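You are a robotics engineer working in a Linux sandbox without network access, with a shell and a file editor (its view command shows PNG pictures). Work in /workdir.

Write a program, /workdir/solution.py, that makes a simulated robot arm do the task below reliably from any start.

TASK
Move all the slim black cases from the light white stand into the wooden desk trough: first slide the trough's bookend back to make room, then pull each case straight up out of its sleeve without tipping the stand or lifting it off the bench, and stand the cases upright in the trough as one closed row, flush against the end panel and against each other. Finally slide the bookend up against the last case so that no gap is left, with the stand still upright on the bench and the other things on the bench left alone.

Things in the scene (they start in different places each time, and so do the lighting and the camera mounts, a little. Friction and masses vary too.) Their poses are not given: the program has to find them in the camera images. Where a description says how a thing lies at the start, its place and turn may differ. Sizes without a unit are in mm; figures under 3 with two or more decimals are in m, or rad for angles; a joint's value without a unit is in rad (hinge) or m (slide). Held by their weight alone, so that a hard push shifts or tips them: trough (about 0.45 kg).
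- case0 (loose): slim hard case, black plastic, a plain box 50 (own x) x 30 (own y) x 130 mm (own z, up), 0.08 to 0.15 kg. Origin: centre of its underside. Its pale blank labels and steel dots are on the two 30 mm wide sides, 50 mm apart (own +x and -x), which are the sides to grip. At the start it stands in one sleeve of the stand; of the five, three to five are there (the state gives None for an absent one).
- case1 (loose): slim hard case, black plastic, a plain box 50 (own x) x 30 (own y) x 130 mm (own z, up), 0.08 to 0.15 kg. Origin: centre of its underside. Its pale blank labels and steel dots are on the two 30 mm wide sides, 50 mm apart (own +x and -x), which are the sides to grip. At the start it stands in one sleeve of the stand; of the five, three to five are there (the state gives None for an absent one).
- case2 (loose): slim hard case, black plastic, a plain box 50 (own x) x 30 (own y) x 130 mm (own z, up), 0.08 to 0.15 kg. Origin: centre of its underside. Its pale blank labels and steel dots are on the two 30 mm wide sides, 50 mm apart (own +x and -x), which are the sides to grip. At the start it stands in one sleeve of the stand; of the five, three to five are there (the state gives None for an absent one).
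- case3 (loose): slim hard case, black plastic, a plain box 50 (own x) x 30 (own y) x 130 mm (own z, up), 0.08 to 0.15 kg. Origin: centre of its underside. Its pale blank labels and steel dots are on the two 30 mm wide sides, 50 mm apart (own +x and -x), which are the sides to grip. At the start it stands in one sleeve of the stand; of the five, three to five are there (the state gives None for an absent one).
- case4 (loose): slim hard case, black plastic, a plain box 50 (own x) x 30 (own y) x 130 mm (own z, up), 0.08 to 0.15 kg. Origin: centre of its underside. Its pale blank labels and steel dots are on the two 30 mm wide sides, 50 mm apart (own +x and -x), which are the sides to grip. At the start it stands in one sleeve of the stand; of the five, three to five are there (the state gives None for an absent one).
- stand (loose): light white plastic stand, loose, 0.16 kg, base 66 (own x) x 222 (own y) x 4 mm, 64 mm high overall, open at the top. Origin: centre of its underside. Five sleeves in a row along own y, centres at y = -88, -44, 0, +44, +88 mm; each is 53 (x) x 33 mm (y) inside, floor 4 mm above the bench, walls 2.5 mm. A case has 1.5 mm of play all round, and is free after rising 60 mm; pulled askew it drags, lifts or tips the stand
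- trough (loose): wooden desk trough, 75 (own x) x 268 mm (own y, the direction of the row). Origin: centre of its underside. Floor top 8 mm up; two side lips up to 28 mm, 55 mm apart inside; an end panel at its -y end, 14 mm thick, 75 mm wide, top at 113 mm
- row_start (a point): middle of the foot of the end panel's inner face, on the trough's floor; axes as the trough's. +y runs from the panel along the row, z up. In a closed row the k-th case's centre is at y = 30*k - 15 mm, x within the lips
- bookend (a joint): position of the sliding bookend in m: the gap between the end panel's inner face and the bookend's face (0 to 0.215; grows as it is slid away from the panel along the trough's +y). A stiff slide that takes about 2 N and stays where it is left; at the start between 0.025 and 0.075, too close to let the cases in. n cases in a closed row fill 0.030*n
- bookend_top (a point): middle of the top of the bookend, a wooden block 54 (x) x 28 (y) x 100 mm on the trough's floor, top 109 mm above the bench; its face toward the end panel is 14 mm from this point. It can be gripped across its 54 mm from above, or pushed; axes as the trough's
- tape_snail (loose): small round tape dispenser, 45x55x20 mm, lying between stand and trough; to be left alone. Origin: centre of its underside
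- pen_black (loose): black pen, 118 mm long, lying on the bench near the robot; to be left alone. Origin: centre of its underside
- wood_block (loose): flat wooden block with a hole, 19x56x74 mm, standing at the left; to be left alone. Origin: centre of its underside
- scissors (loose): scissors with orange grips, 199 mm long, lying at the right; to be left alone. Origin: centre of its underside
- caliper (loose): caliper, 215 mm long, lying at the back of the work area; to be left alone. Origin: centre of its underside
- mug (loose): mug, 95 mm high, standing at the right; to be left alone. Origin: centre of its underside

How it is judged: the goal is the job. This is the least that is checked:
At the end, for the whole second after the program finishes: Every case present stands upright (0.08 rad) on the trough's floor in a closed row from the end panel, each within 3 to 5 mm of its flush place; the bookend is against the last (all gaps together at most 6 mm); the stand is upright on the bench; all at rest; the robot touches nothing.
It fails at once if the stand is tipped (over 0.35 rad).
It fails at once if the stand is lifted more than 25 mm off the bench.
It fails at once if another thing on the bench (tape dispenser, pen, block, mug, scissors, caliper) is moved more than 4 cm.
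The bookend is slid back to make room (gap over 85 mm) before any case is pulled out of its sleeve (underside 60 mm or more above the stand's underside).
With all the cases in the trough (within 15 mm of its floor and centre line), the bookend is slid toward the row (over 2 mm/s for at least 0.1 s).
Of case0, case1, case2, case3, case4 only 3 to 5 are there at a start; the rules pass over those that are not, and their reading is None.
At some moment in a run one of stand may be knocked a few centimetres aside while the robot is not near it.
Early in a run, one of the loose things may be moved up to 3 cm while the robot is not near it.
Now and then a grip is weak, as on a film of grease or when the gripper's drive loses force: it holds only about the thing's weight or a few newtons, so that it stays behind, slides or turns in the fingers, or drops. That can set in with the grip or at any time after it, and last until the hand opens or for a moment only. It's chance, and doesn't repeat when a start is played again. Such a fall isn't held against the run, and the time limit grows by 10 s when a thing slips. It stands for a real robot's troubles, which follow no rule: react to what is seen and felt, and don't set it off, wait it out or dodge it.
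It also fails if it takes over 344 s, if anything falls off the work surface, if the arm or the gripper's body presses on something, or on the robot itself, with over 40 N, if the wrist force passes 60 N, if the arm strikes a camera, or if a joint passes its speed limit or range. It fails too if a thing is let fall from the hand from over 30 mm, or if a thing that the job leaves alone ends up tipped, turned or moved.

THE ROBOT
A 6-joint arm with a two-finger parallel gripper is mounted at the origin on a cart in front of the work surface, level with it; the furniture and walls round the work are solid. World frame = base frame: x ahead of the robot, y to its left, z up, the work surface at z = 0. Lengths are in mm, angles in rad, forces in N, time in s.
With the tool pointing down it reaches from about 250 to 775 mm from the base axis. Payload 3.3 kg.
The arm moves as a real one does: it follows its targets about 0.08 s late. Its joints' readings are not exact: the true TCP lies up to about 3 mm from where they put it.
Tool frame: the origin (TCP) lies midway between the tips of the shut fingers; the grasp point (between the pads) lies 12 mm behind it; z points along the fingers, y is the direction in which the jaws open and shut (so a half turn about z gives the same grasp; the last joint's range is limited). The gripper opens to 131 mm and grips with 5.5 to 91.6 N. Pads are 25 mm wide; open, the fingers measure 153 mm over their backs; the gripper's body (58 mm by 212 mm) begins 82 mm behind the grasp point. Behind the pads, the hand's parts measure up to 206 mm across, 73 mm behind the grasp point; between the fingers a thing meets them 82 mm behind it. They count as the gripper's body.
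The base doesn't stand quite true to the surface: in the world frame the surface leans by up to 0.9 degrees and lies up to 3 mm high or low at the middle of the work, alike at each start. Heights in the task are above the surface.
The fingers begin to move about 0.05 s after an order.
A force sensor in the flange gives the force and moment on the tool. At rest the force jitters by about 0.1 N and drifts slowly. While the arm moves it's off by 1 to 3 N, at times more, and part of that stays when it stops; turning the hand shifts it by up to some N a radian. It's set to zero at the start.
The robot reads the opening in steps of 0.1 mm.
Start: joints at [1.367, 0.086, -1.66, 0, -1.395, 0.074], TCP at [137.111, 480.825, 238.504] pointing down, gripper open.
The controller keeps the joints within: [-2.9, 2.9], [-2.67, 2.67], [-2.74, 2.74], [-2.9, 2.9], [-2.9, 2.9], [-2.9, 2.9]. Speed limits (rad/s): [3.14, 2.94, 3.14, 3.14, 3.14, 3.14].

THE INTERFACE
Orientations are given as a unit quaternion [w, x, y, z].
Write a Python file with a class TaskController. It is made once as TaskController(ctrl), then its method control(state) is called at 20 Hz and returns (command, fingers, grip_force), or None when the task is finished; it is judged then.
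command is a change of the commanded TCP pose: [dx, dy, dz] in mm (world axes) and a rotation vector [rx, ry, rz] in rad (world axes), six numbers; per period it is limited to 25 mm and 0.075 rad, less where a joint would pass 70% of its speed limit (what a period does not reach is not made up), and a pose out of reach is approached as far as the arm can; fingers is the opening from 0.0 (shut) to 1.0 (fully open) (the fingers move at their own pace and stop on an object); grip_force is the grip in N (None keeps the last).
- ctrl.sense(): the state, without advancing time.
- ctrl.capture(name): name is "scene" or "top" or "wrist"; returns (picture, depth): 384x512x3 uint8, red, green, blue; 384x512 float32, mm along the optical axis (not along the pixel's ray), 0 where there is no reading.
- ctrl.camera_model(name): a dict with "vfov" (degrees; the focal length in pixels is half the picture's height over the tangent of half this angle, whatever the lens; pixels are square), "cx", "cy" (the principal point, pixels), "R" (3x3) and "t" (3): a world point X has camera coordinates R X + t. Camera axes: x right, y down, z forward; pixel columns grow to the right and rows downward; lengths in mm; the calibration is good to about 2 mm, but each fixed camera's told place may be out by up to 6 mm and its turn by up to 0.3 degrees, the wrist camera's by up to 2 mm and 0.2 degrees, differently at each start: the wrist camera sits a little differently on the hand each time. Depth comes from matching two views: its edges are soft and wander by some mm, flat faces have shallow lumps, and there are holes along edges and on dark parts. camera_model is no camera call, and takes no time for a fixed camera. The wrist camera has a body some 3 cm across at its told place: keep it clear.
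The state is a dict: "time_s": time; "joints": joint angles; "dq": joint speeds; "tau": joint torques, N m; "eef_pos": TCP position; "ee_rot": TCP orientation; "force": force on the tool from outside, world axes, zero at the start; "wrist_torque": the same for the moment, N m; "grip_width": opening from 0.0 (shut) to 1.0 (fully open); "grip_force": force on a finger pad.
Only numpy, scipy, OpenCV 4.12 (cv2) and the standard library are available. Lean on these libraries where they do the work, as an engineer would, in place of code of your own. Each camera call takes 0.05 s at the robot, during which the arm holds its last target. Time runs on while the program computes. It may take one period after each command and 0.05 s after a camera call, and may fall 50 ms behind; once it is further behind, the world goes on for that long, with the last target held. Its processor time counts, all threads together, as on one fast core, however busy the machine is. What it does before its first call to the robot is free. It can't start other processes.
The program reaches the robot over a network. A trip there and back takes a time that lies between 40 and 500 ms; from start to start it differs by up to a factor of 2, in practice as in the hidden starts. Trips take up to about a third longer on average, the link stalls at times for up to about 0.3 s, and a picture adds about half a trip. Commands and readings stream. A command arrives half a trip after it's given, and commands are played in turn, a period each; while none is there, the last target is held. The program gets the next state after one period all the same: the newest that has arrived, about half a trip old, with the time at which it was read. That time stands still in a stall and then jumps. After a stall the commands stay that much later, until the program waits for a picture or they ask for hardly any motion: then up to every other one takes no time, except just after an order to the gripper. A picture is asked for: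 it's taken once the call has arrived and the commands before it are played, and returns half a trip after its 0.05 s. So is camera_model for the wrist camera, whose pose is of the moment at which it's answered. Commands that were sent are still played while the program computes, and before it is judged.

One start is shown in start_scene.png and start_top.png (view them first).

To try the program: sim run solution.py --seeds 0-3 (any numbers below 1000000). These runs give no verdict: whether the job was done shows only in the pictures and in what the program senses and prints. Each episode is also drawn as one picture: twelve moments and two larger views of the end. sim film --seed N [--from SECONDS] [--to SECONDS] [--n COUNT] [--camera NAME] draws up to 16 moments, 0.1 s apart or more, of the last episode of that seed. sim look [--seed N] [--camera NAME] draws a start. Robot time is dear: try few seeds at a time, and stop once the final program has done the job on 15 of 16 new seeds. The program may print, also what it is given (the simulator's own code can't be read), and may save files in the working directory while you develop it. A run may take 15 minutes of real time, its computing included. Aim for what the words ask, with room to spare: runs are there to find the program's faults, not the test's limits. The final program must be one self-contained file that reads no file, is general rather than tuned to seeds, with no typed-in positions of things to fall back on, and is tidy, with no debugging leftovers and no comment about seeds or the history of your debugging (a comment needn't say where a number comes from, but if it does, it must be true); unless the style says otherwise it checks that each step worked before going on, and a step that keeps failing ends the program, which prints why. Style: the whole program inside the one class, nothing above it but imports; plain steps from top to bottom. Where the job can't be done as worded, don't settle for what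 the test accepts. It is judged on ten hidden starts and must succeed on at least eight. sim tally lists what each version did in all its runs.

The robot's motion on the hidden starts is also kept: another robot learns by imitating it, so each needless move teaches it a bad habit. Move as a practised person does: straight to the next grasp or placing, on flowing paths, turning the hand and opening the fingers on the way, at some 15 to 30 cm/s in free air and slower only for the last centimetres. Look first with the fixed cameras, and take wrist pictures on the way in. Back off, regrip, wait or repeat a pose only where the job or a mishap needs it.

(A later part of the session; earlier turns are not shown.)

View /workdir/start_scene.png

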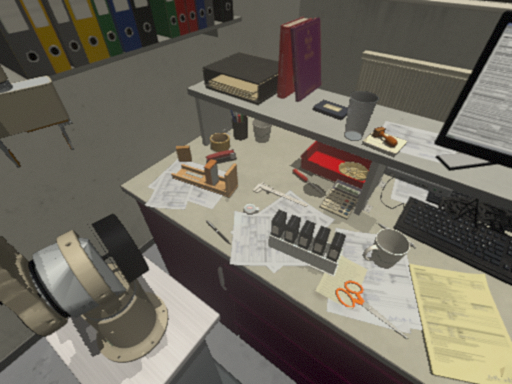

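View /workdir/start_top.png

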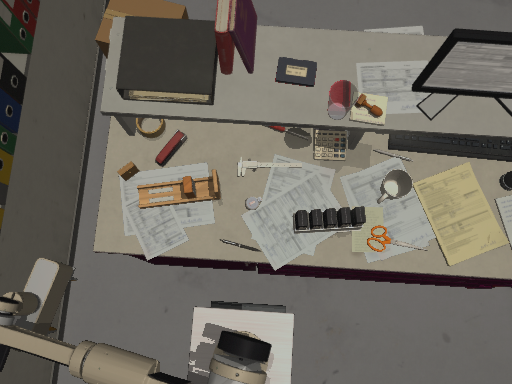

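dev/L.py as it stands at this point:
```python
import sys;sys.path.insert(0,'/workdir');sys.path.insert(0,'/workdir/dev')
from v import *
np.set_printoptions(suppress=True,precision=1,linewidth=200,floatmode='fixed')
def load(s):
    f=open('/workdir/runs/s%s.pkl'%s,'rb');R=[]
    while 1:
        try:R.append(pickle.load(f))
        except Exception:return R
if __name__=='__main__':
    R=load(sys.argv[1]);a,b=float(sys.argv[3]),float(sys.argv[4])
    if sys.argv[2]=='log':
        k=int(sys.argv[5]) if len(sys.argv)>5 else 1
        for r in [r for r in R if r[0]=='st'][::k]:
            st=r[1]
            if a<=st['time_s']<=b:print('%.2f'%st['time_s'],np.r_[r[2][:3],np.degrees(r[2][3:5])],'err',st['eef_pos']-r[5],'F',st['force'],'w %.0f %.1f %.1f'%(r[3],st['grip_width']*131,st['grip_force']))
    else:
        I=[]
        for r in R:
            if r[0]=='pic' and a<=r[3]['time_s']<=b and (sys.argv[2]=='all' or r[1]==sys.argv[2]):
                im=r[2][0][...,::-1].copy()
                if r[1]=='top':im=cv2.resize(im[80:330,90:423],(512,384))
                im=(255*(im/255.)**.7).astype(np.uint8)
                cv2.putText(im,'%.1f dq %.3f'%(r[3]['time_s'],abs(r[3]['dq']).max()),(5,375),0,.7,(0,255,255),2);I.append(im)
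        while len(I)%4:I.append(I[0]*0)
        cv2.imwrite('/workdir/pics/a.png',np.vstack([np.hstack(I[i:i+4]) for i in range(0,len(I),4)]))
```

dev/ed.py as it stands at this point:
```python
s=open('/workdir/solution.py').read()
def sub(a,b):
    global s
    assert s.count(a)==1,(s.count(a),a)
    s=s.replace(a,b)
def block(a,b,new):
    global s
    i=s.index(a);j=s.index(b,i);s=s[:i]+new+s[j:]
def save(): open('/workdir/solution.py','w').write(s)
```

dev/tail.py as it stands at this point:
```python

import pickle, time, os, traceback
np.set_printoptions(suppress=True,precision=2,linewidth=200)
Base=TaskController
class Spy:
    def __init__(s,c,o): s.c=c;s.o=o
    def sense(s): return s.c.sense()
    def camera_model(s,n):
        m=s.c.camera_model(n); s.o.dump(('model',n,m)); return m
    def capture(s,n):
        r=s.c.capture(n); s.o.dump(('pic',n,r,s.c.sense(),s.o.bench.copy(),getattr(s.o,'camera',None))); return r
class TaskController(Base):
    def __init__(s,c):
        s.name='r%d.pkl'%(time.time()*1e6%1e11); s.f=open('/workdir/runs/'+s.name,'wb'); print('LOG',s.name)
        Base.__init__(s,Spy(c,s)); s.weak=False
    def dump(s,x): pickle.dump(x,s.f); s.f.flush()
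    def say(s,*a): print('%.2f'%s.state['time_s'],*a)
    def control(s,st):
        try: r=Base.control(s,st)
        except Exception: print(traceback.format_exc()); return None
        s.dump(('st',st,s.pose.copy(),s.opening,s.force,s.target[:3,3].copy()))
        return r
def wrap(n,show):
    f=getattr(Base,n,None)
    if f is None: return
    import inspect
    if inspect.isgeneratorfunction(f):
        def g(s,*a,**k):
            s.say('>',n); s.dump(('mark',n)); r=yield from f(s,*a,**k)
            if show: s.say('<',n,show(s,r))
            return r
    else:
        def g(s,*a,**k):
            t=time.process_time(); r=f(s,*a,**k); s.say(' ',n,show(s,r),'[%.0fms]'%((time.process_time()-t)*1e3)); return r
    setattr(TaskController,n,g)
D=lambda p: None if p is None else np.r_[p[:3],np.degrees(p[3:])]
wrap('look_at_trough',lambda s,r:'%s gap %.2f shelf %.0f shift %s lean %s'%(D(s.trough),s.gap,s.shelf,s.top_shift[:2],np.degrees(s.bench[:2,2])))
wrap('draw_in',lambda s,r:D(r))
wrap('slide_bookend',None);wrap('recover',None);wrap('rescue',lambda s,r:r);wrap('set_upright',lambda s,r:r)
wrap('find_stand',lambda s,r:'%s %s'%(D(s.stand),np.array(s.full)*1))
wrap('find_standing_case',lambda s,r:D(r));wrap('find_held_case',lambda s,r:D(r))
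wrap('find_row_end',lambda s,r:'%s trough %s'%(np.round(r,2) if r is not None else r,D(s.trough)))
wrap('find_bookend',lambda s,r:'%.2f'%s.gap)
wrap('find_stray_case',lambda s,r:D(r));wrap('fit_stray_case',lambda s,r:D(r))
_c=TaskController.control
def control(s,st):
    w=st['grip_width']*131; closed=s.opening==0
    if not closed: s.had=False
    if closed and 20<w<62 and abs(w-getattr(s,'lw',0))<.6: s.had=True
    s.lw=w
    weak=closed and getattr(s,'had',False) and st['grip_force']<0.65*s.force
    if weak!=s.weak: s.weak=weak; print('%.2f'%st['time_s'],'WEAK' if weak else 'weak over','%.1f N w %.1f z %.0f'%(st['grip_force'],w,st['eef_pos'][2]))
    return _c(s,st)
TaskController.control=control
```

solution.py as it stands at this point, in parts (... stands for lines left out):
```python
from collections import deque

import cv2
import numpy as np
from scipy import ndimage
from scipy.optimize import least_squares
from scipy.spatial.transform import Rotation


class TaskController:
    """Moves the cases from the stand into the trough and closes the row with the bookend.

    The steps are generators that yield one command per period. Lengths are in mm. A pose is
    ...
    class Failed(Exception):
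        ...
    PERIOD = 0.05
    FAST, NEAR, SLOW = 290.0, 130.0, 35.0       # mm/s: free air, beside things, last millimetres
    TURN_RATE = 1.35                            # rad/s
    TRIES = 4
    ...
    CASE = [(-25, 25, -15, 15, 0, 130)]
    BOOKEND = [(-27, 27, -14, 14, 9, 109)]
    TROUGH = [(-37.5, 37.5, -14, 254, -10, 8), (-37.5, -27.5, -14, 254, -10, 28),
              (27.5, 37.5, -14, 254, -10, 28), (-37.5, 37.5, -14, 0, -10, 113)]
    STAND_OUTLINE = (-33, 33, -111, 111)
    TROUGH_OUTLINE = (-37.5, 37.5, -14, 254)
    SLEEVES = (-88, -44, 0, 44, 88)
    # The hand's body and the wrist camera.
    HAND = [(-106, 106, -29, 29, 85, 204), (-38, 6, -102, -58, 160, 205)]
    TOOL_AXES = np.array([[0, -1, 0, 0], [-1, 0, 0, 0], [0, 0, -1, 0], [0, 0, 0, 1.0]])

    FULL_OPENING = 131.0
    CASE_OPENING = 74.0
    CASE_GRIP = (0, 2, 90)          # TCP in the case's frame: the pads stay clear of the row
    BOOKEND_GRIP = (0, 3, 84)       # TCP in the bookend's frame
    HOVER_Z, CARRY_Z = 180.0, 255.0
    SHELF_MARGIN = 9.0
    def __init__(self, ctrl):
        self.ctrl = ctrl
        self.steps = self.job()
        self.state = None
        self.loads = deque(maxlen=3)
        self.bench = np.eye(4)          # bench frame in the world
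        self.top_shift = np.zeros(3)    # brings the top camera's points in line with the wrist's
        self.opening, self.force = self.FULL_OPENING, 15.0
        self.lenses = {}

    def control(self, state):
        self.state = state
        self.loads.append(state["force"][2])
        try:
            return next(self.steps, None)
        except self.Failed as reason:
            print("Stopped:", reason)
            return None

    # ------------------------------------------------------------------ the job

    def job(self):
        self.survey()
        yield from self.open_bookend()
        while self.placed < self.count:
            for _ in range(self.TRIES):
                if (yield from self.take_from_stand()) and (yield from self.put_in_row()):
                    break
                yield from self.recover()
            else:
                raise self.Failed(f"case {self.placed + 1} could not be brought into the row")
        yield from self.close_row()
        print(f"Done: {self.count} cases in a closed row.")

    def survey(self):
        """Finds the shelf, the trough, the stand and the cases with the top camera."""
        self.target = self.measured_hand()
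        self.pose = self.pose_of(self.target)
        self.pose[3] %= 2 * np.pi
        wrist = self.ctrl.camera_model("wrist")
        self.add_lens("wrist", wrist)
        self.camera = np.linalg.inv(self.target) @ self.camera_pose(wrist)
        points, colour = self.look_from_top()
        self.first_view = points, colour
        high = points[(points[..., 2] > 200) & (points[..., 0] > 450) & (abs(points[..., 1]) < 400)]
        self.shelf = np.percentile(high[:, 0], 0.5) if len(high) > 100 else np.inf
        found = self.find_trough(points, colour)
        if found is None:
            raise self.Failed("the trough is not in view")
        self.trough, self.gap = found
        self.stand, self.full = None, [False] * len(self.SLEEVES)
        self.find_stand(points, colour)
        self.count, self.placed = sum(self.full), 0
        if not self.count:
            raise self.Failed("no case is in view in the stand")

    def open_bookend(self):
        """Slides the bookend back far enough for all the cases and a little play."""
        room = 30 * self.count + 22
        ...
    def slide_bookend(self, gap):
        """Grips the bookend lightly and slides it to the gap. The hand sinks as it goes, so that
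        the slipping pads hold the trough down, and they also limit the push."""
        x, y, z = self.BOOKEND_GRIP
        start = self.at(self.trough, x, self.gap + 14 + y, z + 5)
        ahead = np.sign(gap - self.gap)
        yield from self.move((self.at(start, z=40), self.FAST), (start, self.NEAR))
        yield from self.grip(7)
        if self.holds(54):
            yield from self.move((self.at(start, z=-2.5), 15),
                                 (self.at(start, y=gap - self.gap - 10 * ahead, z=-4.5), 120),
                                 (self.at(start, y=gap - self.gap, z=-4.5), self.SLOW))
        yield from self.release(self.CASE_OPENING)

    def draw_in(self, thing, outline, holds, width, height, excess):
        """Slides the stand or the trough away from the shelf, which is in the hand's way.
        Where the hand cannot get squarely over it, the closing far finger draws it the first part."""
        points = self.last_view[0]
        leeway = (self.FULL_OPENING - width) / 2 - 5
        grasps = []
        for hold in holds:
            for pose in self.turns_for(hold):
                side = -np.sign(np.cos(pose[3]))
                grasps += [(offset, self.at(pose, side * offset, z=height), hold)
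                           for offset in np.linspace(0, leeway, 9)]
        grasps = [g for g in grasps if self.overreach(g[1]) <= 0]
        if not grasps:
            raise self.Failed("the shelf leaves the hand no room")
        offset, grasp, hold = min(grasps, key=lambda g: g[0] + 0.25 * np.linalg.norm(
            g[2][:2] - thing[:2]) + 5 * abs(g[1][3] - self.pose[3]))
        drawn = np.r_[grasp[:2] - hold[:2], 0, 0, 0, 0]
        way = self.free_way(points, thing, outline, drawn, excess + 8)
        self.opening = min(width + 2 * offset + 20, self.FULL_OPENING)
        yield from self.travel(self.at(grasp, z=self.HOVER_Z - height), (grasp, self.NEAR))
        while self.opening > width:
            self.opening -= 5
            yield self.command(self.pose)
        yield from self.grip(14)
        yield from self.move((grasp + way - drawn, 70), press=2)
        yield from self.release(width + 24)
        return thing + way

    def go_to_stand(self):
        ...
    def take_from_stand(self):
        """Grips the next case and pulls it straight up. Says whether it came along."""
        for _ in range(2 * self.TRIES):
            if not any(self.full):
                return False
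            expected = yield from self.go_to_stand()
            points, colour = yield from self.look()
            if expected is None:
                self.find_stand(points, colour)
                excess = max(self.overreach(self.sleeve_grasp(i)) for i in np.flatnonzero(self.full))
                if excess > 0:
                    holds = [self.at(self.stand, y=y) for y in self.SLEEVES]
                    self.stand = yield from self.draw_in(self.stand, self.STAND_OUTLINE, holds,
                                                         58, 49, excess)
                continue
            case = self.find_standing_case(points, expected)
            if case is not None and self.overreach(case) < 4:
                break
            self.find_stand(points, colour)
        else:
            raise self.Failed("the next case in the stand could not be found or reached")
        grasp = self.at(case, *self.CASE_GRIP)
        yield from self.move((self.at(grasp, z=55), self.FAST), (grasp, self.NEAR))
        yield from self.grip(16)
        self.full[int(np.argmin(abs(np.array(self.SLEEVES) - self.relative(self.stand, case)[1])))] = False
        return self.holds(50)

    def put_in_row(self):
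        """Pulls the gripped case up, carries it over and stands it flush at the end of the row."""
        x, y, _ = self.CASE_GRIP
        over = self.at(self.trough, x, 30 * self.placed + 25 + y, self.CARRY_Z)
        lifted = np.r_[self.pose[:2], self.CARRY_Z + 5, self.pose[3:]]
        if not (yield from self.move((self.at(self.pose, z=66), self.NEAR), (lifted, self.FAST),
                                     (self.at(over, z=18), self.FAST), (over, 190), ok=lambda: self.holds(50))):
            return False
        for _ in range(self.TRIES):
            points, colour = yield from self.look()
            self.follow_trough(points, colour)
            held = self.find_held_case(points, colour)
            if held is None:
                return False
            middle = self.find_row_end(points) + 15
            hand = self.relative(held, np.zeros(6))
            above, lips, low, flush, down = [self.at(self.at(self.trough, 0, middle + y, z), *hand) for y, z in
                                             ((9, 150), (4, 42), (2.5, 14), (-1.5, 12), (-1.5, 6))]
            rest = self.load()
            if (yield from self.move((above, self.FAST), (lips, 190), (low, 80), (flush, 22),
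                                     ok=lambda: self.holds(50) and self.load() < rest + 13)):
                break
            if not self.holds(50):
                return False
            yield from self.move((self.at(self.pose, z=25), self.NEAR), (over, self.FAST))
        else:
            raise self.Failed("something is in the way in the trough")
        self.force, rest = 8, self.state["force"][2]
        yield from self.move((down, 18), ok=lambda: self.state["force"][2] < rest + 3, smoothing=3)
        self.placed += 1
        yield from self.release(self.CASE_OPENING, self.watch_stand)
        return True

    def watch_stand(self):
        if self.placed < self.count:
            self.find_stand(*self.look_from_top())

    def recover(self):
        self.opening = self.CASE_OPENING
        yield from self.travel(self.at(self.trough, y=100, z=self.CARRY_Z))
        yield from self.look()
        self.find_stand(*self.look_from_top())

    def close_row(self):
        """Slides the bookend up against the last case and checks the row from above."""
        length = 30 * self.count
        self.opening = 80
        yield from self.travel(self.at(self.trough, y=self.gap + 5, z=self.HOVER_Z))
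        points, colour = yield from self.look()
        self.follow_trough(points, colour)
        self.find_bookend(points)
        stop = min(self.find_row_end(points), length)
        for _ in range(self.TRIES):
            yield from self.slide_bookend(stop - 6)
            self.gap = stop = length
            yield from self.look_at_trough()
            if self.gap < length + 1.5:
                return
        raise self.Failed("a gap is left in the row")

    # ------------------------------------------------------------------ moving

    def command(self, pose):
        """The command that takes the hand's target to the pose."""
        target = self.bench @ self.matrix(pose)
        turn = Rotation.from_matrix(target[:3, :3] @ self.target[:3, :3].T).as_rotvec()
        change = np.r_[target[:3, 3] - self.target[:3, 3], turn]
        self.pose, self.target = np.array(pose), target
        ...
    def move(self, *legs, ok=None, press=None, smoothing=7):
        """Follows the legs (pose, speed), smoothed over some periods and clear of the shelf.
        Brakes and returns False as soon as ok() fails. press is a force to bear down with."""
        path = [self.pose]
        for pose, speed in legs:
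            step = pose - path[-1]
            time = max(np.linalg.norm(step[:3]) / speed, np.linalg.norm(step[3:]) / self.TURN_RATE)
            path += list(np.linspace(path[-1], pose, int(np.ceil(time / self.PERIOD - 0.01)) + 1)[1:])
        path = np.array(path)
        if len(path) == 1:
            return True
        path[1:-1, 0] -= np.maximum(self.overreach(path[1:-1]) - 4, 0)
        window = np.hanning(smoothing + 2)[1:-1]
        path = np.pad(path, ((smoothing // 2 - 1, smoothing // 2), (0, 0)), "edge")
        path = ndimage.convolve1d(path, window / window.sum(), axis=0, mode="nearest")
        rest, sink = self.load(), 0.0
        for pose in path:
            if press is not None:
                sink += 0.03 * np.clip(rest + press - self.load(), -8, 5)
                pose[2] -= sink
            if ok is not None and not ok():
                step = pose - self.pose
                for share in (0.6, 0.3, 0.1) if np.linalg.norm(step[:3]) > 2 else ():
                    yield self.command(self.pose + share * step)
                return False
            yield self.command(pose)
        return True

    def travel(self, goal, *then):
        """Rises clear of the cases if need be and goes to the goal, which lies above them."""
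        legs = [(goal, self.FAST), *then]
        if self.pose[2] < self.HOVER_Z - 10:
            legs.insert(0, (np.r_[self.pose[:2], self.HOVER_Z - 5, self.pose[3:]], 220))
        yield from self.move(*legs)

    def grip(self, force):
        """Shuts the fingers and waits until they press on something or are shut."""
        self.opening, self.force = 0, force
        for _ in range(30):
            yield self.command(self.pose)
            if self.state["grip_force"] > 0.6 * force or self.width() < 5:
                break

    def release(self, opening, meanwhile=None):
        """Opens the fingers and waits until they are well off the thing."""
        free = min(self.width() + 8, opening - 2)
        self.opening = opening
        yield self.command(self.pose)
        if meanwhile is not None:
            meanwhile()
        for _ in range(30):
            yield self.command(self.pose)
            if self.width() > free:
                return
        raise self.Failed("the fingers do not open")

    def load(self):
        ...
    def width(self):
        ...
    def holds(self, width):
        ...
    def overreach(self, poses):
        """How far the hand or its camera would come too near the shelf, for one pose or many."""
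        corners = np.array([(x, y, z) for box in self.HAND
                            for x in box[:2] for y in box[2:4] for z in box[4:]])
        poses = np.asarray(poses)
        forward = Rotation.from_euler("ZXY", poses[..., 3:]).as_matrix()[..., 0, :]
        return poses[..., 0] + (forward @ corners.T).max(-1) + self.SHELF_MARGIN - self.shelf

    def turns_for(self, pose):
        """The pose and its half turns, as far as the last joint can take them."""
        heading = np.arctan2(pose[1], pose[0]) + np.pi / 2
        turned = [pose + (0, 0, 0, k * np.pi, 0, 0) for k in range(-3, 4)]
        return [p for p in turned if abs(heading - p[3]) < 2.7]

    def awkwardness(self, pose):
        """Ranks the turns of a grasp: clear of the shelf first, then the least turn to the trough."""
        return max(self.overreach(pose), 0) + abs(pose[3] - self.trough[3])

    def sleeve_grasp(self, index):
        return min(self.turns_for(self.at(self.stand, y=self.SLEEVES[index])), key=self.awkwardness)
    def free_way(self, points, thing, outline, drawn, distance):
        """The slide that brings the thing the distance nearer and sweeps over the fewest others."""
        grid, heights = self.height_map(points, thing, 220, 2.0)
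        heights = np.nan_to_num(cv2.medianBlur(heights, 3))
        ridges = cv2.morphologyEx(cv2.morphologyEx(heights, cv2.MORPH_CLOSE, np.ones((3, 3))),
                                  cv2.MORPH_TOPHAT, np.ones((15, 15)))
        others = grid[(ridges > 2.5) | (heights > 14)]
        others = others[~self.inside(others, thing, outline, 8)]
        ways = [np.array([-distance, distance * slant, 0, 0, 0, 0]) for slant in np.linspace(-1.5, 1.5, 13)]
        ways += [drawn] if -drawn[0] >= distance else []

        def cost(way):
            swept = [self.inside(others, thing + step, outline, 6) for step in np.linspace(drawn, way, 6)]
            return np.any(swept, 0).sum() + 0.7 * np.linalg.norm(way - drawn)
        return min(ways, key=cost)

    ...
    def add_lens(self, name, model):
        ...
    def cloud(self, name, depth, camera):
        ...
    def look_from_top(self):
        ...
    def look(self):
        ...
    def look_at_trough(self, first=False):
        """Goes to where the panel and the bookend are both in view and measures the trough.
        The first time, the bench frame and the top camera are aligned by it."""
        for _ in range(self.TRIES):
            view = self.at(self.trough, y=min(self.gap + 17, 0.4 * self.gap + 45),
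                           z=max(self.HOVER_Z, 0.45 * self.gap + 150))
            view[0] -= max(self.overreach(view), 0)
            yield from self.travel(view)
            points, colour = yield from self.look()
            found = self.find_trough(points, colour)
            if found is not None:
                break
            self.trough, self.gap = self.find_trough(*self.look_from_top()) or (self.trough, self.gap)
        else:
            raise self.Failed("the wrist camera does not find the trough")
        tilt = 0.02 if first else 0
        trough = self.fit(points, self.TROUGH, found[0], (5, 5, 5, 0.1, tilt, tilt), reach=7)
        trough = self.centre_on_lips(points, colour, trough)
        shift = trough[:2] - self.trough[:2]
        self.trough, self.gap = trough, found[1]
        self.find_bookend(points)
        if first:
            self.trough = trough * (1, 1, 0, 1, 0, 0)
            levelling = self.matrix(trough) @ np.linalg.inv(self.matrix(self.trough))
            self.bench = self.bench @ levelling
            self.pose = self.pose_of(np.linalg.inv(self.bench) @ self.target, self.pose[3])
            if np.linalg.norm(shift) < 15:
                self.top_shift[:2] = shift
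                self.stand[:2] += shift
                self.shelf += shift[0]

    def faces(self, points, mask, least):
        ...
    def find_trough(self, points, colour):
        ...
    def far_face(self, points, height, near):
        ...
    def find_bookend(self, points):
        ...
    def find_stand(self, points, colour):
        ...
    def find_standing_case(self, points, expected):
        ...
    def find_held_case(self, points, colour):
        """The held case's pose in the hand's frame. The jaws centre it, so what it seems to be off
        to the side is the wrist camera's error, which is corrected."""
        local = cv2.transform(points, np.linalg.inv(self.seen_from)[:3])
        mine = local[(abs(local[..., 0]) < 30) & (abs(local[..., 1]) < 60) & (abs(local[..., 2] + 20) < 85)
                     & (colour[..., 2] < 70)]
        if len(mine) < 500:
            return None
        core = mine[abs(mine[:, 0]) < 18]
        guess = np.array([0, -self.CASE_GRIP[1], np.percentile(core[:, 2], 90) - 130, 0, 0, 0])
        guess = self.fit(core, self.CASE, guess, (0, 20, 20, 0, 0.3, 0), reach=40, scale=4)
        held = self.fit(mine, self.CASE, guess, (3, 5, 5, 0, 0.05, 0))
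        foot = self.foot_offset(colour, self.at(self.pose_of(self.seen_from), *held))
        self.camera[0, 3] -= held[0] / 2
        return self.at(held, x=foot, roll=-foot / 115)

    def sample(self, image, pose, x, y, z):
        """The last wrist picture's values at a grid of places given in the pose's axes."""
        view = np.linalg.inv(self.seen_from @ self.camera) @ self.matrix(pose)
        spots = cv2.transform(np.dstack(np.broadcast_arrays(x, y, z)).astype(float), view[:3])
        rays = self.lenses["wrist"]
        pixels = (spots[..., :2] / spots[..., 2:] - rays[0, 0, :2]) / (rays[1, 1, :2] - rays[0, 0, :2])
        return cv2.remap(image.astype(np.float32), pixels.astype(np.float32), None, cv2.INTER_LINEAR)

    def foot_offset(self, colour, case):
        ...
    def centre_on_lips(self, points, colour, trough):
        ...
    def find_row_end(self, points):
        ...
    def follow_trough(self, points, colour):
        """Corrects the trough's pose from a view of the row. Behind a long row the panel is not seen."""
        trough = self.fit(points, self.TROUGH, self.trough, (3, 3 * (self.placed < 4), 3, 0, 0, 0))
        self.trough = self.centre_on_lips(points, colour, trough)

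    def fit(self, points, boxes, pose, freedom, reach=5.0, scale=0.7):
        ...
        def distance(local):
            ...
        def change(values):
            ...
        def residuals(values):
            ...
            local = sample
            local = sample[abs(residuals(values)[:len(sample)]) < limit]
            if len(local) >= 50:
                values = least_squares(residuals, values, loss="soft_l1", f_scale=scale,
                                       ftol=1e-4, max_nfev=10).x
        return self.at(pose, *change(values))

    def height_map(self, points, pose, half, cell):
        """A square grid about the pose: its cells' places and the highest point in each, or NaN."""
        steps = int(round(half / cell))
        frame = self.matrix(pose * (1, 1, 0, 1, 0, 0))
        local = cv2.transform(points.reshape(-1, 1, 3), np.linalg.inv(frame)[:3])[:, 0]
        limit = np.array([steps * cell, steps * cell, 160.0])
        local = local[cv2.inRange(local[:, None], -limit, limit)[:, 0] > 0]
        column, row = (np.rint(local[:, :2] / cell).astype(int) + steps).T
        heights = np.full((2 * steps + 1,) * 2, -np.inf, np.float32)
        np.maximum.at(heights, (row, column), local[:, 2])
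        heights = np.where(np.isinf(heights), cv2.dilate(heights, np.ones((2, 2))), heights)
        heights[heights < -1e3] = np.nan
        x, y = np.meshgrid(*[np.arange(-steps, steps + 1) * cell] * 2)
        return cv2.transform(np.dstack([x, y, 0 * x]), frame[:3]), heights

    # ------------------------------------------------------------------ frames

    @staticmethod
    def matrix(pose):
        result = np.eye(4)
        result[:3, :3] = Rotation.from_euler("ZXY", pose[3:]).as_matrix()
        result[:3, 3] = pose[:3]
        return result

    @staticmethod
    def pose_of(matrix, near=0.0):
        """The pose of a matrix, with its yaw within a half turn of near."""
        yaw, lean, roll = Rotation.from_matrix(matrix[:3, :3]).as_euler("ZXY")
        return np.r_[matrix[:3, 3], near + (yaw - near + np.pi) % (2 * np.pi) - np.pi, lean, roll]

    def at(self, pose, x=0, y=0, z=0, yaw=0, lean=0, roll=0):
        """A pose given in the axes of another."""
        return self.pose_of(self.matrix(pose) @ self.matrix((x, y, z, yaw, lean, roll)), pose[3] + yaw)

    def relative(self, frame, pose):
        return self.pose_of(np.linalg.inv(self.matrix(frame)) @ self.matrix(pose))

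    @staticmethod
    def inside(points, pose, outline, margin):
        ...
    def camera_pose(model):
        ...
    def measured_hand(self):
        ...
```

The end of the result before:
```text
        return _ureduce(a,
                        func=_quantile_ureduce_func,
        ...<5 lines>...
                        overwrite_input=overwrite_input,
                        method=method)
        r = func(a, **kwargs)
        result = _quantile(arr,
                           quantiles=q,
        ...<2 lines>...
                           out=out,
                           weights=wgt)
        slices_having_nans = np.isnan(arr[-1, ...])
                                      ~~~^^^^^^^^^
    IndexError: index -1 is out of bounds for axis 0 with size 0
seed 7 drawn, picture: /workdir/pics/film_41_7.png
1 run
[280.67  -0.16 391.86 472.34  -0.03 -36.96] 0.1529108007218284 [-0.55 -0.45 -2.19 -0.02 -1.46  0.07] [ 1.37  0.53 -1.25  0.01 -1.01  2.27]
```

```bash
cd /workdir; head -30 runs/s7.txt; sim film --seed 7 --from 10.5 --to 12.2 --n 12; python3 dev/L.py 7 all 10 14
```

View /workdir/pics/film_41_7.png

```text
seed 7: ran (13.63 s, 0.05 s of it while the program computed)
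  peaks (forces smoothed over 0.04 s; joint_speed as a share of its limit): {'wrist_N': 14.94, 'joint_speed': 0.28}
  printed:
    LOG r24242329698.pkl
    0.00   find_stand [ 492.66 -249.21    0.    153.83    0.      0.  ] [1 1 1 0 1] [40ms]
    0.00 > look_at_trough
    3.15   find_bookend 37.13 [4ms]
    3.15 < look_at_trough [491.68   2.49  -0.   -13.35   0.    -0.  ] gap 37.13 shelf 672 shift [-4.17 -1.99] lean [-0.35 -0.13]
    3.15 > slide_bookend
    8.60   find_standing_case [ 528.33 -171.11    6.33  -27.79    0.      0.  ] [12ms]
    11.37 FORCED DROP [502.47  -0.06 270.78  -0.27   0.     0.  ]
    11.80 WEAK 0.0 N w 50.7 z 267
    Traceback (most recent call last):
      File "/workdir/dev/dbg.py", line 733, in control
        try: r=Base.control(s,st)
               ~~~~~~~~~~~~^^^^^^
      File "/workdir/dev/dbg.py", line 60, in control
        return next(self.steps, None)
      File "/workdir/dev/dbg.py", line 72, in job
        if (yield from self.take_from_stand()) and (yield from self.put_in_row()):
                                                    ^^^^^^^^^^^^^^^^^^^^^^^^^^^^
      File "/workdir/dev/dbg.py", line 220, in put_in_row
        held = self.find_held_case(points, colour)
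      File "/workdir/dev/dbg.py", line 748, in g
        t=time.process_time(); r=f(s,*a,**k); s.say(' ',n,show(s,r),'[%.0fms]'%((time.process_time()-t)*1e3)); return r
                                 ~^^^^^^^^^^
      File "/workdir/dev/dbg.py", line 566, in find_held_case
        guess = np.array([0, -self.CASE_GRIP[1], np.percentile(core[:, 2], 90) - 130, 0, 0, 0])
                                                 ~~~~~~~~~~~~~^^^^^^^^^^^^^^^^
picture: /workdir/pics/part_0_7.png
```

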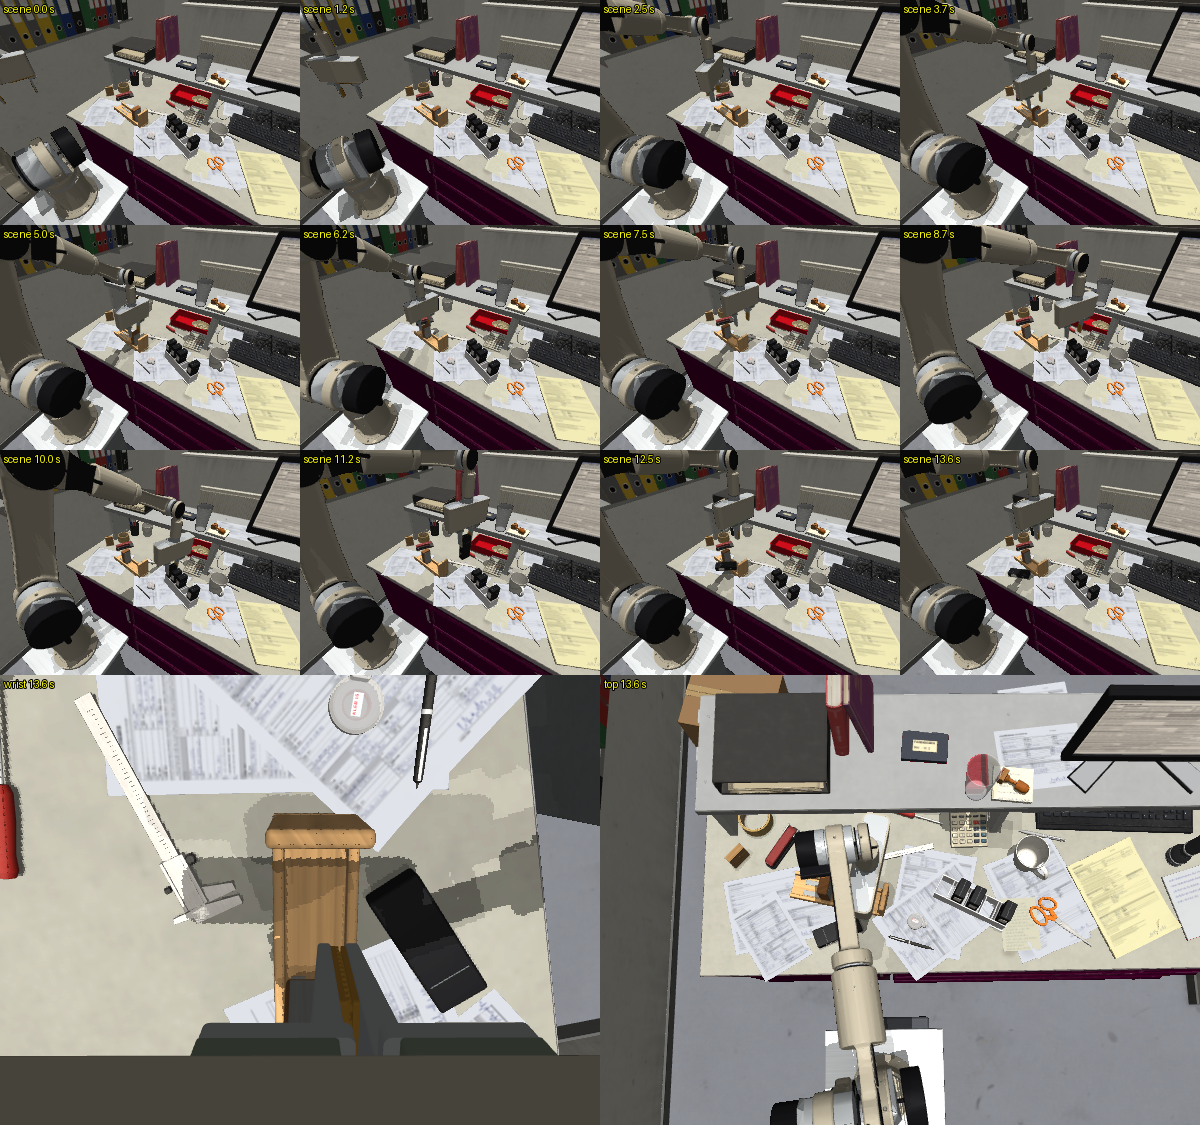

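```bash
cd /workdir/dev; python3 - <<'E'
from ed import *
block('    def job(self):','    def survey','''    def job(self):
        self.survey()
        yield from self.open_bookend()
        while self.placed < self.count:
            for _ in range(self.TRIES):
                strayed = self.placed + sum(self.full) < self.count
                gripped = yield from (self.take_stray_case() if strayed else self.take_from_stand())
                if gripped and (yield from self.put_in_row()):
                    break
            else:
                raise self.Failed(f"case {self.placed + 1} could not be brought into the row")
        yield from self.close_row()
        print(f"Done: {self.count} cases stand in a closed row.")

''')
sub("        self.first_view = points, colour\n","")
sub('''            raise self.Failed("no case is in view in the stand")
''','''            raise self.Failed("no case is in view in the stand")
        self.clutter = points[(points[..., 2] > 14) & (points[..., 2] < 160) & (points[..., 0] > 250)
                              & ~self.inside(points, self.stand, self.STAND_OUTLINE, 20)
                              & ~self.inside(points, self.trough, self.TROUGH_OUTLINE, 20)]
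''')
sub('''                self.stand[:2] += shift
''','''                self.stand[:2] += shift
                self.clutter[:, :2] += shift
''')
sub('''        grasp = self.at(case, *self.CASE_GRIP)
        yield from self.move((self.at(grasp, z=55), self.FAST), (grasp, self.NEAR))
        yield from self.grip(16)
        self.full[int(np.argmin(abs(np.array(self.SLEEVES) - self.relative(self.stand, case)[1])))] = False
        return self.holds(50)
''','''        self.full[np.argmin(abs(np.array(self.SLEEVES) - self.relative(self.stand, case)[1]))] = False
        grasp = self.at(case, *self.CASE_GRIP)
        yield from self.move((self.at(grasp, z=55), self.FAST), (grasp, self.NEAR))
        return (yield from self.grip(16, 50))
''')
sub('''        yield from self.grip(7)
        if self.holds(54):
''','''        if (yield from self.grip(7, 54)):
''')
sub('''        yield from self.grip(14)
        yield from self.move((grasp + way - drawn, 70), press=2)
        yield from self.release(width + 24)
        return thing + way
''','''        gripped = yield from self.grip(14, width)
        if gripped:
            yield from self.move((grasp + way - drawn, 70), press=2)
        yield from self.release(width + 24)
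        return thing + (way if gripped else drawn)
''')
sub("0.03 * np.clip","0.05 * np.clip")
block('    def grip(','    def release','''    def grip(self, force, width):
        """Shuts the fingers on a thing of that width, afresh if the grip feels weak.
        Says whether they hold it."""
        for _ in range(self.TRIES):
            self.opening, self.force, pressing = 0, force, 0
            for _ in range(40):
                yield self.command(self.pose)
                pressing += self.state["grip_force"] > 0.5
                if self.state["grip_force"] > 0.7 * force or pressing > 3 or self.width() < width - 8:
                    break
            if not self.holds(width) or self.state["grip_force"] > 0.7 * force:
                break
            yield from self.release(width + 12)
        return self.holds(width)

''')
sub('''        if not (yield from self.move((self.at(self.pose, z=66), self.NEAR), (lifted, self.FAST),
                                     (self.at(over, z=18), self.FAST), (over, 190), ok=lambda: self.holds(50))):
            return False
''','''        if not (yield from self.move((self.at(start, z=66), self.NEAR), (lifted, self.FAST),
                                     (self.at(over, z=18), self.FAST), (over, 190),
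                                     ok=lambda: self.holds(50) and not failing_at_start())):
            if self.holds(50):
                yield from self.move((self.at(start, z=70), self.NEAR), (start, 90),
                                     ok=lambda: self.holds(50))
                yield from self.release(self.CASE_OPENING)
            return False
''')
sub('''        lifted = np.r_[self.pose[:2], self.CARRY_Z + 5, self.pose[3:]]
''','''        start = self.pose
        lifted = np.r_[self.at(start, z=66)[:2], self.CARRY_Z + 5, start[3:]]

        def failing_at_start():
            """A grip that stays weak will lose the case, and it is still over its sleeve."""
            return max(self.grips) < 0.6 * self.force and 60 < self.pose[2] - start[2] < 130

''')
sub("        self.loads = deque(maxlen=3)\n","        self.loads, self.grips = deque(maxlen=3), deque(maxlen=8)   # the latest force readings\n")
sub('''        self.loads.append(state["force"][2])
''','''        self.loads.append(state["force"][2])
        self.grips.append(state["grip_force"])
''')
sub("        if len(mine) < 500:\n            return None\n        core = mine[abs(mine[:, 0]) < 18]\n","        core = mine[abs(mine[:, 0]) < 18]\n        if len(core) < 500 or not self.holds(50):\n            return None\n")
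sub("3 * (self.placed < 4), 3, 0, 0, 0))","3 * (self.placed < 3), 3, 0, 0, 0), reach=8)")
block('    def recover(','    def close_row','')
sub('''    # ------------------------------------------------------------------ moving
''','''    # ------------------------------------------------------------------ a case that got away

    def take_stray_case(self):
        """Finds a case that stayed behind or fell, stands it up if it lies, and grips it."""
        for _ in range(2 * self.TRIES):
            case, points = yield from self.search()
            if case is None:
                return (yield from self.take_from_stand())
            ground, bare = self.terrain(points, case)
            upright = self.grasps(case, ground, "upright")
            if upright:
                grasp, opening, width = upright[0]
                yield from self.reach_down(grasp, opening)
                return (yield from self.grip(16, width))
            for kind in ("leaning", "across"):
                plans = ((grasp, opening, width, self.spot_for(case, grasp, width, kind, ground, bare))
                         for grasp, opening, width in self.grasps(case, ground, kind)[:3])
                plan = next((plan for plan in plans if plan[3] is not None), None)
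                if plan is not None:
                    yield from self.shift_case(*plan)
                    break
            else:
                raise self.Failed("the fallen case lies where the hand cannot grip it")
        raise self.Failed("the fallen case could not be stood up")

    def search(self):
        """Looks for the missing case with the wrist camera, first where the hand is. Returns its
        pose and the points seen, or no pose if it turns out to be in a sleeve."""
        self.opening = 100
        views = [np.r_[self.pose[:2], 0, self.pose[3], 0, 0], self.at(self.trough, y=70), self.stand]
        for _ in range(3 * self.TRIES):
            if not views:
                break
            view = min(self.turns_for(views.pop(0) * (1, 1, 0, 1, 0, 0)), key=self.effort)
            view += (-max(self.overreach(view), 0), 0, self.CARRY_Z, 0, 0, 0)
            yield from self.travel(view)
            points, colour = yield from self.look()
            self.recount_row(points)
            case, whole = self.find_stray_case(points, colour)
            if case is not None:
                above = np.r_[self.at(case, z=65)[:2], 0, view[3], 0, 0]
                if whole or np.linalg.norm(above[:2] - view[:2]) < 40:
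                    return case, points
                views.insert(0, above)
                continue
            points, colour = self.look_from_top()
            self.find_stand(points, colour)
            if self.placed + sum(self.full) >= self.count:
                return None, None
            for patch, _, _ in self.faces(points, self.stray_mask(points, colour), 60)[:1]:
                if np.linalg.norm(patch[:2] - view[:2]) > 40:
                    views.insert(0, np.r_[patch[:3], view[3], 0, 0])
        raise self.Failed("a case is lost")

    def grasps(self, case, ground, kind):
        """The clear grasps (pose, opening, width) of a kind, best first: "upright" is the usual one
        from the case's top, "leaning" is slanted for standing it up, "across" is square to it."""
        slants, lengths, depths, steepest = {
            "upright": ((0,), (90, 110), (0,), 0.8),
            "leaning": ((0.78, -0.78), (100, 112), (10, 2), 0.92),
            "across": ((1.57, -1.57, 1.2, -1.2), (65, 90, 40, 112, 18), (9, 2, -7), 0.7)}[kind]
        found = []
        for quarter, slant in product(range(0, 4, 2 if kind == "upright" else 1), slants):
            width = 30 if quarter % 2 else 50
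            turned = self.at(case, yaw=quarter * np.pi / 2, lean=slant)
            if self.matrix(turned)[2, 2] < np.cos(steepest):
                continue
            for rank, (length, depth, play) in enumerate(product(lengths, depths, (22, 12))):
                pose = self.at(np.r_[self.at(case, z=length)[:3], turned[3:]], z=-depth)
                poses = [p for p in self.turns_for(pose, 2) if self.clear(p, width + play, ground)]
                if poses:
                    pose = min(poses, key=self.effort)
                    found.append((0.5 * rank + self.effort(pose), pose, width + play, width))
                    break
        return [grasp[1:] for grasp in sorted(found, key=lambda grasp: grasp[0])]

    def spot_for(self, case, grasp, width, kind, ground, bare):
        """Where the hand should put the case down on bare bench so that the next grasp is possible:
        upright after a leaning grasp, else lying with its top turned a better way."""
        in_hand = self.relative(case, grasp) if kind == "leaning" else None
        if kind == "leaning":
            rest, outline, then = np.zeros(6), (-25, 25, -15, 15), "upright"
            hand = self.matrix(in_hand)
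        else:
            hand = np.linalg.inv(self.matrix(case)) @ self.matrix(grasp)
            rests = [self.at(np.array([0, 65, 40 - width / 2, 0, np.pi / 2, 0]), yaw=q * np.pi / 2)
                     for q in range(4)]
            rest = max(rests, key=lambda pose: (self.matrix(pose) @ hand)[2, 2])
            outline, then = (-45, 45, -65, 65), "leaning"
        x, y = np.meshgrid(np.arange(outline[0] - 12, outline[1] + 13, 4),
                           np.arange(outline[2] - 12, outline[3] + 13, 4))
        footprint = np.dstack([x, y, 0 * x]).astype(float)
        steps = np.arange(-240, 241, 30)
        spots = [np.array([grasp[0] + dx, grasp[1] + dy, 0, yaw, 0, 0])
                 for dx, dy, yaw in product(steps, steps, np.arange(12) * np.pi / 6)]
        tried = 0
        for spot in sorted(spots, key=lambda spot: np.hypot(*(spot[:2] - grasp[:2]))):
            under = cv2.transform(footprint, self.matrix(spot)[:3])
            if not bare(under).all() or tried > 250:
                continue
            tried += 1
            spot[2] = ground(under).min()
            goal = self.matrix(spot) @ self.matrix(rest)
            poses = [p for p in self.turns_for(self.pose_of(goal @ hand), 2)
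                     if self.clear(p, width + 22, ground, 0)]
            if poses and self.grasps(self.pose_of(goal), ground, then):
                return min(poses, key=lambda pose: abs(pose[3] - grasp[3]))
        return None

    def shift_case(self, grasp, opening, width, goal):
        """Picks the stray case up at the grasp and sets it down by touch at the goal."""
        yield from self.reach_down(grasp, opening)
        if (yield from self.grip(22, width)):
            turn = [] if abs(goal[3] - grasp[3]) < 0.3 else [
                (self.raised(pose) * (1, 1, 1, 1, 0, 0), self.FAST) for pose in (grasp, goal)]
            if (yield from self.move((self.raised(grasp), 190), *turn, (self.raised(goal), self.FAST),
                                     (goal + (0, 0, 30, 0, 0, 0), 190), (goal + (0, 0, 9, 0, 0, 0), 60),
                                     ok=lambda: self.holds(width))):
                yield from self.touch_down(goal - (0, 0, 6, 0, 0, 0), 12)
        yield from self.release(width + 22)

    def reach_down(self, grasp, opening):
        """Goes above a grasp, tilts the hand to it there and comes straight down."""
        self.opening = opening
        above = np.r_[grasp[:2], max(grasp[2] + 80, self.HOVER_Z), grasp[3:]]
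        turn = [(above * (1, 1, 1, 1, 0, 0), self.FAST)] if abs(grasp[3] - self.pose[3]) > 0.5 else []
        rest = self.load()
        if not (yield from self.move(*turn, (above, self.FAST), (grasp + (0, 0, 45, 0, 0, 0), 190),
                                     (grasp, 60), ok=lambda: self.load() < rest + 15)):
            yield from self.move((self.pose + (0, 0, 15, 0, 0, 0), self.NEAR))

    def raised(self, pose):
        return np.r_[pose[:2], self.CARRY_Z, pose[3:]]

    def terrain(self, points, case):
        """Two look-ups over the bench round a stray case: how high things stand, the case left out,
        and where the bench was seen to be bare."""
        centre, half, cell = self.at(case, z=65) * (1, 1, 0, 0, 0, 0), 390, 3.0
        local = cv2.transform(points, np.linalg.inv(self.matrix(case))[:3])
        mine = cv2.inRange(local, (-31, -21, -6), (31, 21, 136)) > 0
        lowest = self.at(case, z=65)[2] - abs(self.matrix(case)[2, :3]) @ (25, 15, 65)
        floor = min(lowest, 3.0) if lowest < 9 else 0.0
        grid, seen = self.height_map(np.where(mine[..., None], points * np.float32((1, 1, 0)), points),
                                     centre, half, cell)
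        things = self.things(seen, cell)
        heights = np.fmax(np.where(things, seen, floor), self.height_map(self.clutter, centre, half, cell)[1])
        blocks = [(self.stand, self.STAND_OUTLINE, 64), (self.trough, self.TROUGH_OUTLINE, 28),
                  (self.trough, (-37, 37, -14, 0), 113), (self.trough, (-25, 25, 0, 30 * self.placed), 138),
                  (self.trough, (-27, 27, self.gap, self.gap + 28), 109)]
        blocks += [(self.stand, (-25, 25, y - 15, y + 15), 134) for y in np.compress(self.full, self.SLEEVES)]
        for pose, outline, height in blocks:
            heights = np.fmax(heights, np.where(self.inside(grid, pose, outline, 0), height, floor))
        known = cv2.morphologyEx((seen > -12).astype(np.uint8), cv2.MORPH_CLOSE, np.ones((5, 5))) > 0

        def look_up(values):
            def at(places):
                index = np.rint((places[..., :2] - centre[:2] + half) / cell).astype(int)
                return values[tuple(np.moveaxis(index.clip(0, len(values) - 1), -1, 0)[::-1])]
            return at
        return look_up(heights), look_up(known & (heights <= floor))

    def clear(self, pose, opening, ground, margin=2.5):
        """Whether the arm can hold the hand at the pose, and above it, without touching anything."""
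        if self.overreach(pose) > 0 or not self.in_reach(self.raised(pose)):
            return False
        fingers = [(x, x + 12, -13, 13, 0, 85) for x in (opening / 2 - 1, -opening / 2 - 11)]
        hull = np.concatenate([np.mgrid[x0:x1:count * 1j, y0:y1:5j, z0:z1:6j].reshape(3, -1).T
                               for boxes, count in ((fingers, 4), (self.HAND, 14))
                               for x0, x1, y0, y1, z0, z1 in boxes])
        hull = cv2.transform(hull[:, None], self.matrix(pose)[:3])[:, 0]
        return bool((hull[:, 2] > ground(hull) + margin).all())

    # ------------------------------------------------------------------ moving
''')
sub('''        in_hand = self.relative(case, grasp) if kind == "leaning" else None
''','''        hand = np.linalg.inv(self.matrix(case)) @ self.matrix(grasp)
''')
sub('''            hand = self.matrix(in_hand)
        else:
            hand = np.linalg.inv(self.matrix(case)) @ self.matrix(grasp)
''','''        else:
''')
sub('''        self.force, rest = 8, self.state["force"][2]
        yield from self.move((down, 18), ok=lambda: self.state["force"][2] < rest + 3, smoothing=3)
''','''        yield from self.touch_down(down, 8)
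''')
sub('''    def grip(''','''    def touch_down(self, lowest, force):
        """Lowers the held thing until it is felt to stand, gripping lightly enough for the pads to give."""
        self.force, rest = force, self.load()
        yield from self.move((lowest, 18), ok=lambda: self.loads[-1] < rest + 3.5, smoothing=3)

    def grip(''')
sub("from collections import deque\n","from collections import deque\nfrom itertools import product\n")
sub("(-38, 6, -102, -58, 160, 205)]","(-38, 6, -102, -58, 160, 205), (-40, 40, -40, 40, 204, 390)]")
sub("# The hand's body and the wrist camera.","# The hand's body, the wrist camera and the wrist.")
block('    def turns_for(','    def awkwardness','''    def in_reach(self, pose):
        """Whether the joints can take the pose, well within their ranges and off the stretched wrist."""
        hand = self.matrix(pose)
        x, y, z = hand[:3, 3] + 350 * hand[:3, 2] - (0, 0, 281)
        upper, fore, out = 392, 472, np.sqrt(max(x * x + y * y - 37 ** 2, 1))
        span = np.hypot(out, z)
        if out < 240 or span > upper + fore - 30:
            return False
        base = np.arctan2(y, x) + np.arctan2(37, out)
        pitch = np.arctan2(out, z) + np.arccos((span ** 2 + fore ** 2 - upper ** 2) / (2 * span * fore))
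        wrist = Rotation.from_euler("ZY", (base, pitch)).as_matrix().T @ (hand @ self.TOOL_AXES)[:3, :3]
        twist, bend, spin = Rotation.from_matrix(wrist).as_euler("ZYZ")
        upright_spin = base + np.pi / 2 - pose[3]
        spin = upright_spin + (spin - upright_spin) % (2 * np.pi) - np.pi
        return 0.5 < bend < 2.3 and abs(twist) < 1.3 and abs(spin) < 2.75

    def turns_for(self, pose, stride=1):
        """The pose turned by half turns (or whole ones, with stride 2), as far as they are in reach."""
        heading = np.arctan2(pose[1], pose[0]) + np.pi / 2
        turned = [pose + (0, 0, 0, k * np.pi, 0, 0) for k in range(-4, 5, stride)]
        return [p for p in turned if abs(heading - p[3]) < 3.5 and self.in_reach(p)]

    def effort(self, pose):
        """Ranks poses: clear of the shelf first, then the least turn from the present one."""
        return max(self.overreach(pose), 0) + abs(pose[3] - self.pose[3])

''')
sub('''        heights = np.nan_to_num(cv2.medianBlur(heights, 3))
        ridges = cv2.morphologyEx(cv2.morphologyEx(heights, cv2.MORPH_CLOSE, np.ones((3, 3))),
                                  cv2.MORPH_TOPHAT, np.ones((15, 15)))
        others = grid[(ridges > 2.5) | (heights > 14)]
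''','''        others = grid[self.things(heights, 2.0)]
''')
sub('''    def height_map(''','''    @staticmethod
    def things(heights, cell):
        """Where something lies on the bench: tall, or low but narrow, unlike the curled papers."""
        known = np.where(heights > -12, heights, np.float32(99))
        around = cv2.morphologyEx(known, cv2.MORPH_OPEN, np.ones((int(30 / cell) | 1,) * 2))
        marked = ((heights - around > 2.8) | (heights > 15)).astype(np.uint8)
        return cv2.morphologyEx(marked, cv2.MORPH_OPEN, np.ones((2, 2))) > 0

    def height_map(''')
sub('''    def sample(''','''    def recount_row(self, points):
        """Takes a case that is seen to be knocked out of its place, and those after it, off the row."""
        for k in range(self.placed):
            heights = self.sample(points[..., 2], self.trough, np.arange(-12, 13, 3),
                                  30 * k + np.arange(10, 23, 3)[:, None], 138)
            if ((heights > 1) & (heights < 130)).mean() > 0.6:
                self.placed = k
                return

    def stray_mask(self, points, colour):
        """The dark, raised points that belong to nothing known."""
        x, height = points[..., 0], points[..., 2]
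        mask = (height > 16) & (height < 200) & (x > 250) & (x < self.shelf) & (colour[..., 2] < 125)
        mask &= colour[..., 1] * (colour[..., 2] / 255) < 22
        known = [(self.stand, self.STAND_OUTLINE, 72), (self.trough, (-27, 27, -14, 30 * self.placed - 3), 145),
                 (self.trough, (-27, 27, self.gap, self.gap + 28), 112)]
        known += [(self.stand, (-27, 27, y - 17, y + 17), 142) for y in np.compress(self.full, self.SLEEVES)]
        spots = points[mask]
        free = cKDTree(self.clutter[:, :2]).query(spots[:, :2], distance_upper_bound=5)[0] > 5
        for pose, outline, top in known:
            free &= ~(self.inside(spots, pose, outline, 3) & (spots[:, 2] < top))
        mask[mask] = free
        return cv2.morphologyEx(mask.astype(np.uint8), cv2.MORPH_OPEN, np.ones((3, 3))) > 0

    def find_stray_case(self, points, colour):
        """The pose of a case that is out of place, however it lies, and whether a whole face is seen."""
        mask = self.stray_mask(points, colour)
        labels, _ = ndimage.label(cv2.dilate(mask.astype(np.uint8), np.ones((5, 5))))
        sizes = np.bincount(labels[mask], minlength=1)
        for label in [label for label in np.argsort(-sizes)[:3] if sizes[label] > 500]:
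            patch = points[mask & (labels == label)].astype(float)
            corners = patch[np.random.default_rng(0).integers(len(patch), size=(3, 80))]
            normals = np.cross(corners[1] - corners[0], corners[2] - corners[0])
            normals /= np.linalg.norm(normals, axis=1, keepdims=True) + 1e-9
            level = (abs(patch @ normals.T - (corners[0] * normals).sum(1)) < 1.3) & (abs(normals[:, 2]) > 0.3)
            face = patch[level[:, level.sum(0).argmax()]]
            if len(face) < 300:
                continue
            axes = np.linalg.svd(face - face.mean(0), full_matrices=False)[2]
            normal = axes[2] * np.sign(axes[2, 2])
            middle, sides, angle = cv2.minAreaRect(np.float32((face - face.mean(0)) @ axes[:2].T))
            angle = np.radians(angle if sides[0] >= sides[1] else angle + 90)
            along = np.cos(angle) * axes[0] + np.sin(angle) * axes[1]
            across = np.cross(normal, along)
            for size, depth, frame in (((50, 30), 130, (along, across, normal)),
                                       ((130, 30), 50, (normal, -across, along)),
                                       ((130, 50), 30, (across, normal, along))):
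                if max(sides) < size[0] + 7 and min(sides) < size[1] + 6:
                    break
            else:
                continue
            body = np.eye(4)
            body[:3, :3] = np.column_stack(frame)
            body[:3, 3] = face.mean(0) + middle @ axes[:2] - normal * depth / 2 - 65 * frame[2]
            case = self.fit(np.float32(patch), self.CASE, self.pose_of(body), (3, 3, 3, 0.03, 0.03, 0.03))
            if depth < 130:
                # The pale line on a wide face, and the label on a narrow one, are nearer the top.
                z, side = np.arange(8.0, 123)[:, None], np.arange(-8, 9, 2)
                strip = self.sample(colour[..., 2], case, *((side, 15) if depth == 30 else (25, side)), z)
                shade = np.log(strip.mean(1) + 10)
                marks = shade - ndimage.grey_opening(shade, 7 if depth == 30 else 75)
                if (marks ** 2) @ (z[:, 0] - 65) < 0:
                    case = self.at(case, z=130, lean=np.pi)
            return case, max(sides) > size[0] - 9 and min(sides) > size[1] - 8
        return None, False

    def sample(''')
sub("from scipy.spatial.transform","from scipy.spatial import cKDTree\nfrom scipy.spatial.transform")
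sub('''        if self.pose[2] < self.HOVER_Z - 10:
            legs.insert(0, (np.r_[self.pose[:2], self.HOVER_Z - 5, self.pose[3:]], 220))
''','''        if self.pose[2] < self.HOVER_Z - 10:
            legs.insert(0, (np.r_[self.pose[:2], self.HOVER_Z - 5, self.pose[3:]], 220))
        if abs(self.pose[4:]).max() > 0.3:
            legs.insert(-1 - len(then), (self.raised(self.pose) * (1, 1, 1, 1, 0, 0), self.FAST))
''')
sub('''        yaw, lean, roll = Rotation.from_matrix(matrix[:3, :3]).as_euler("ZXY")
''','''        yaw, lean, roll = Rotation.from_matrix(matrix[:3, :3]).as_euler("ZXY")
''')
save()
E
cd ..; sed -i "s/wrap('find_stray_case',lambda s,r:D(r));wrap('fit_stray_case',lambda s,r:D(r))/wrap('find_stray_case',lambda s,r:(D(r[0]),r[1]));wrap('spot_for',lambda s,r:D(r));wrap('shift_case',None);wrap('reach_down',lambda s,r:D(s.pose));wrap('search',None)/" dev/tail.py
python3 - <<'E'
import sys;sys.path.insert(0,'dev')
from L import *
from solution import TaskController as T
import inspect,textwrap
src=textwrap.dedent(inspect.getsource(T.in_reach)).replace('return 0.5 < bend','return base,twist,bend,spin #');exec(src)
c=T(None)
for r in [r for r in load(4) if r[0]=='st'][::150]:
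    c.state=r[1];p=c.pose_of(c.measured_hand(),r[2][3]);print(np.round(in_reach(c,p),2).tolist(),r[1]['joints'].round(2).tolist())
E
```

```text
Traceback (most recent call last):
  File "<stdin>", line 8, in <module>
  File "<string>", line 11, in in_reach
NameError: name 'Rotation' is not defined
```

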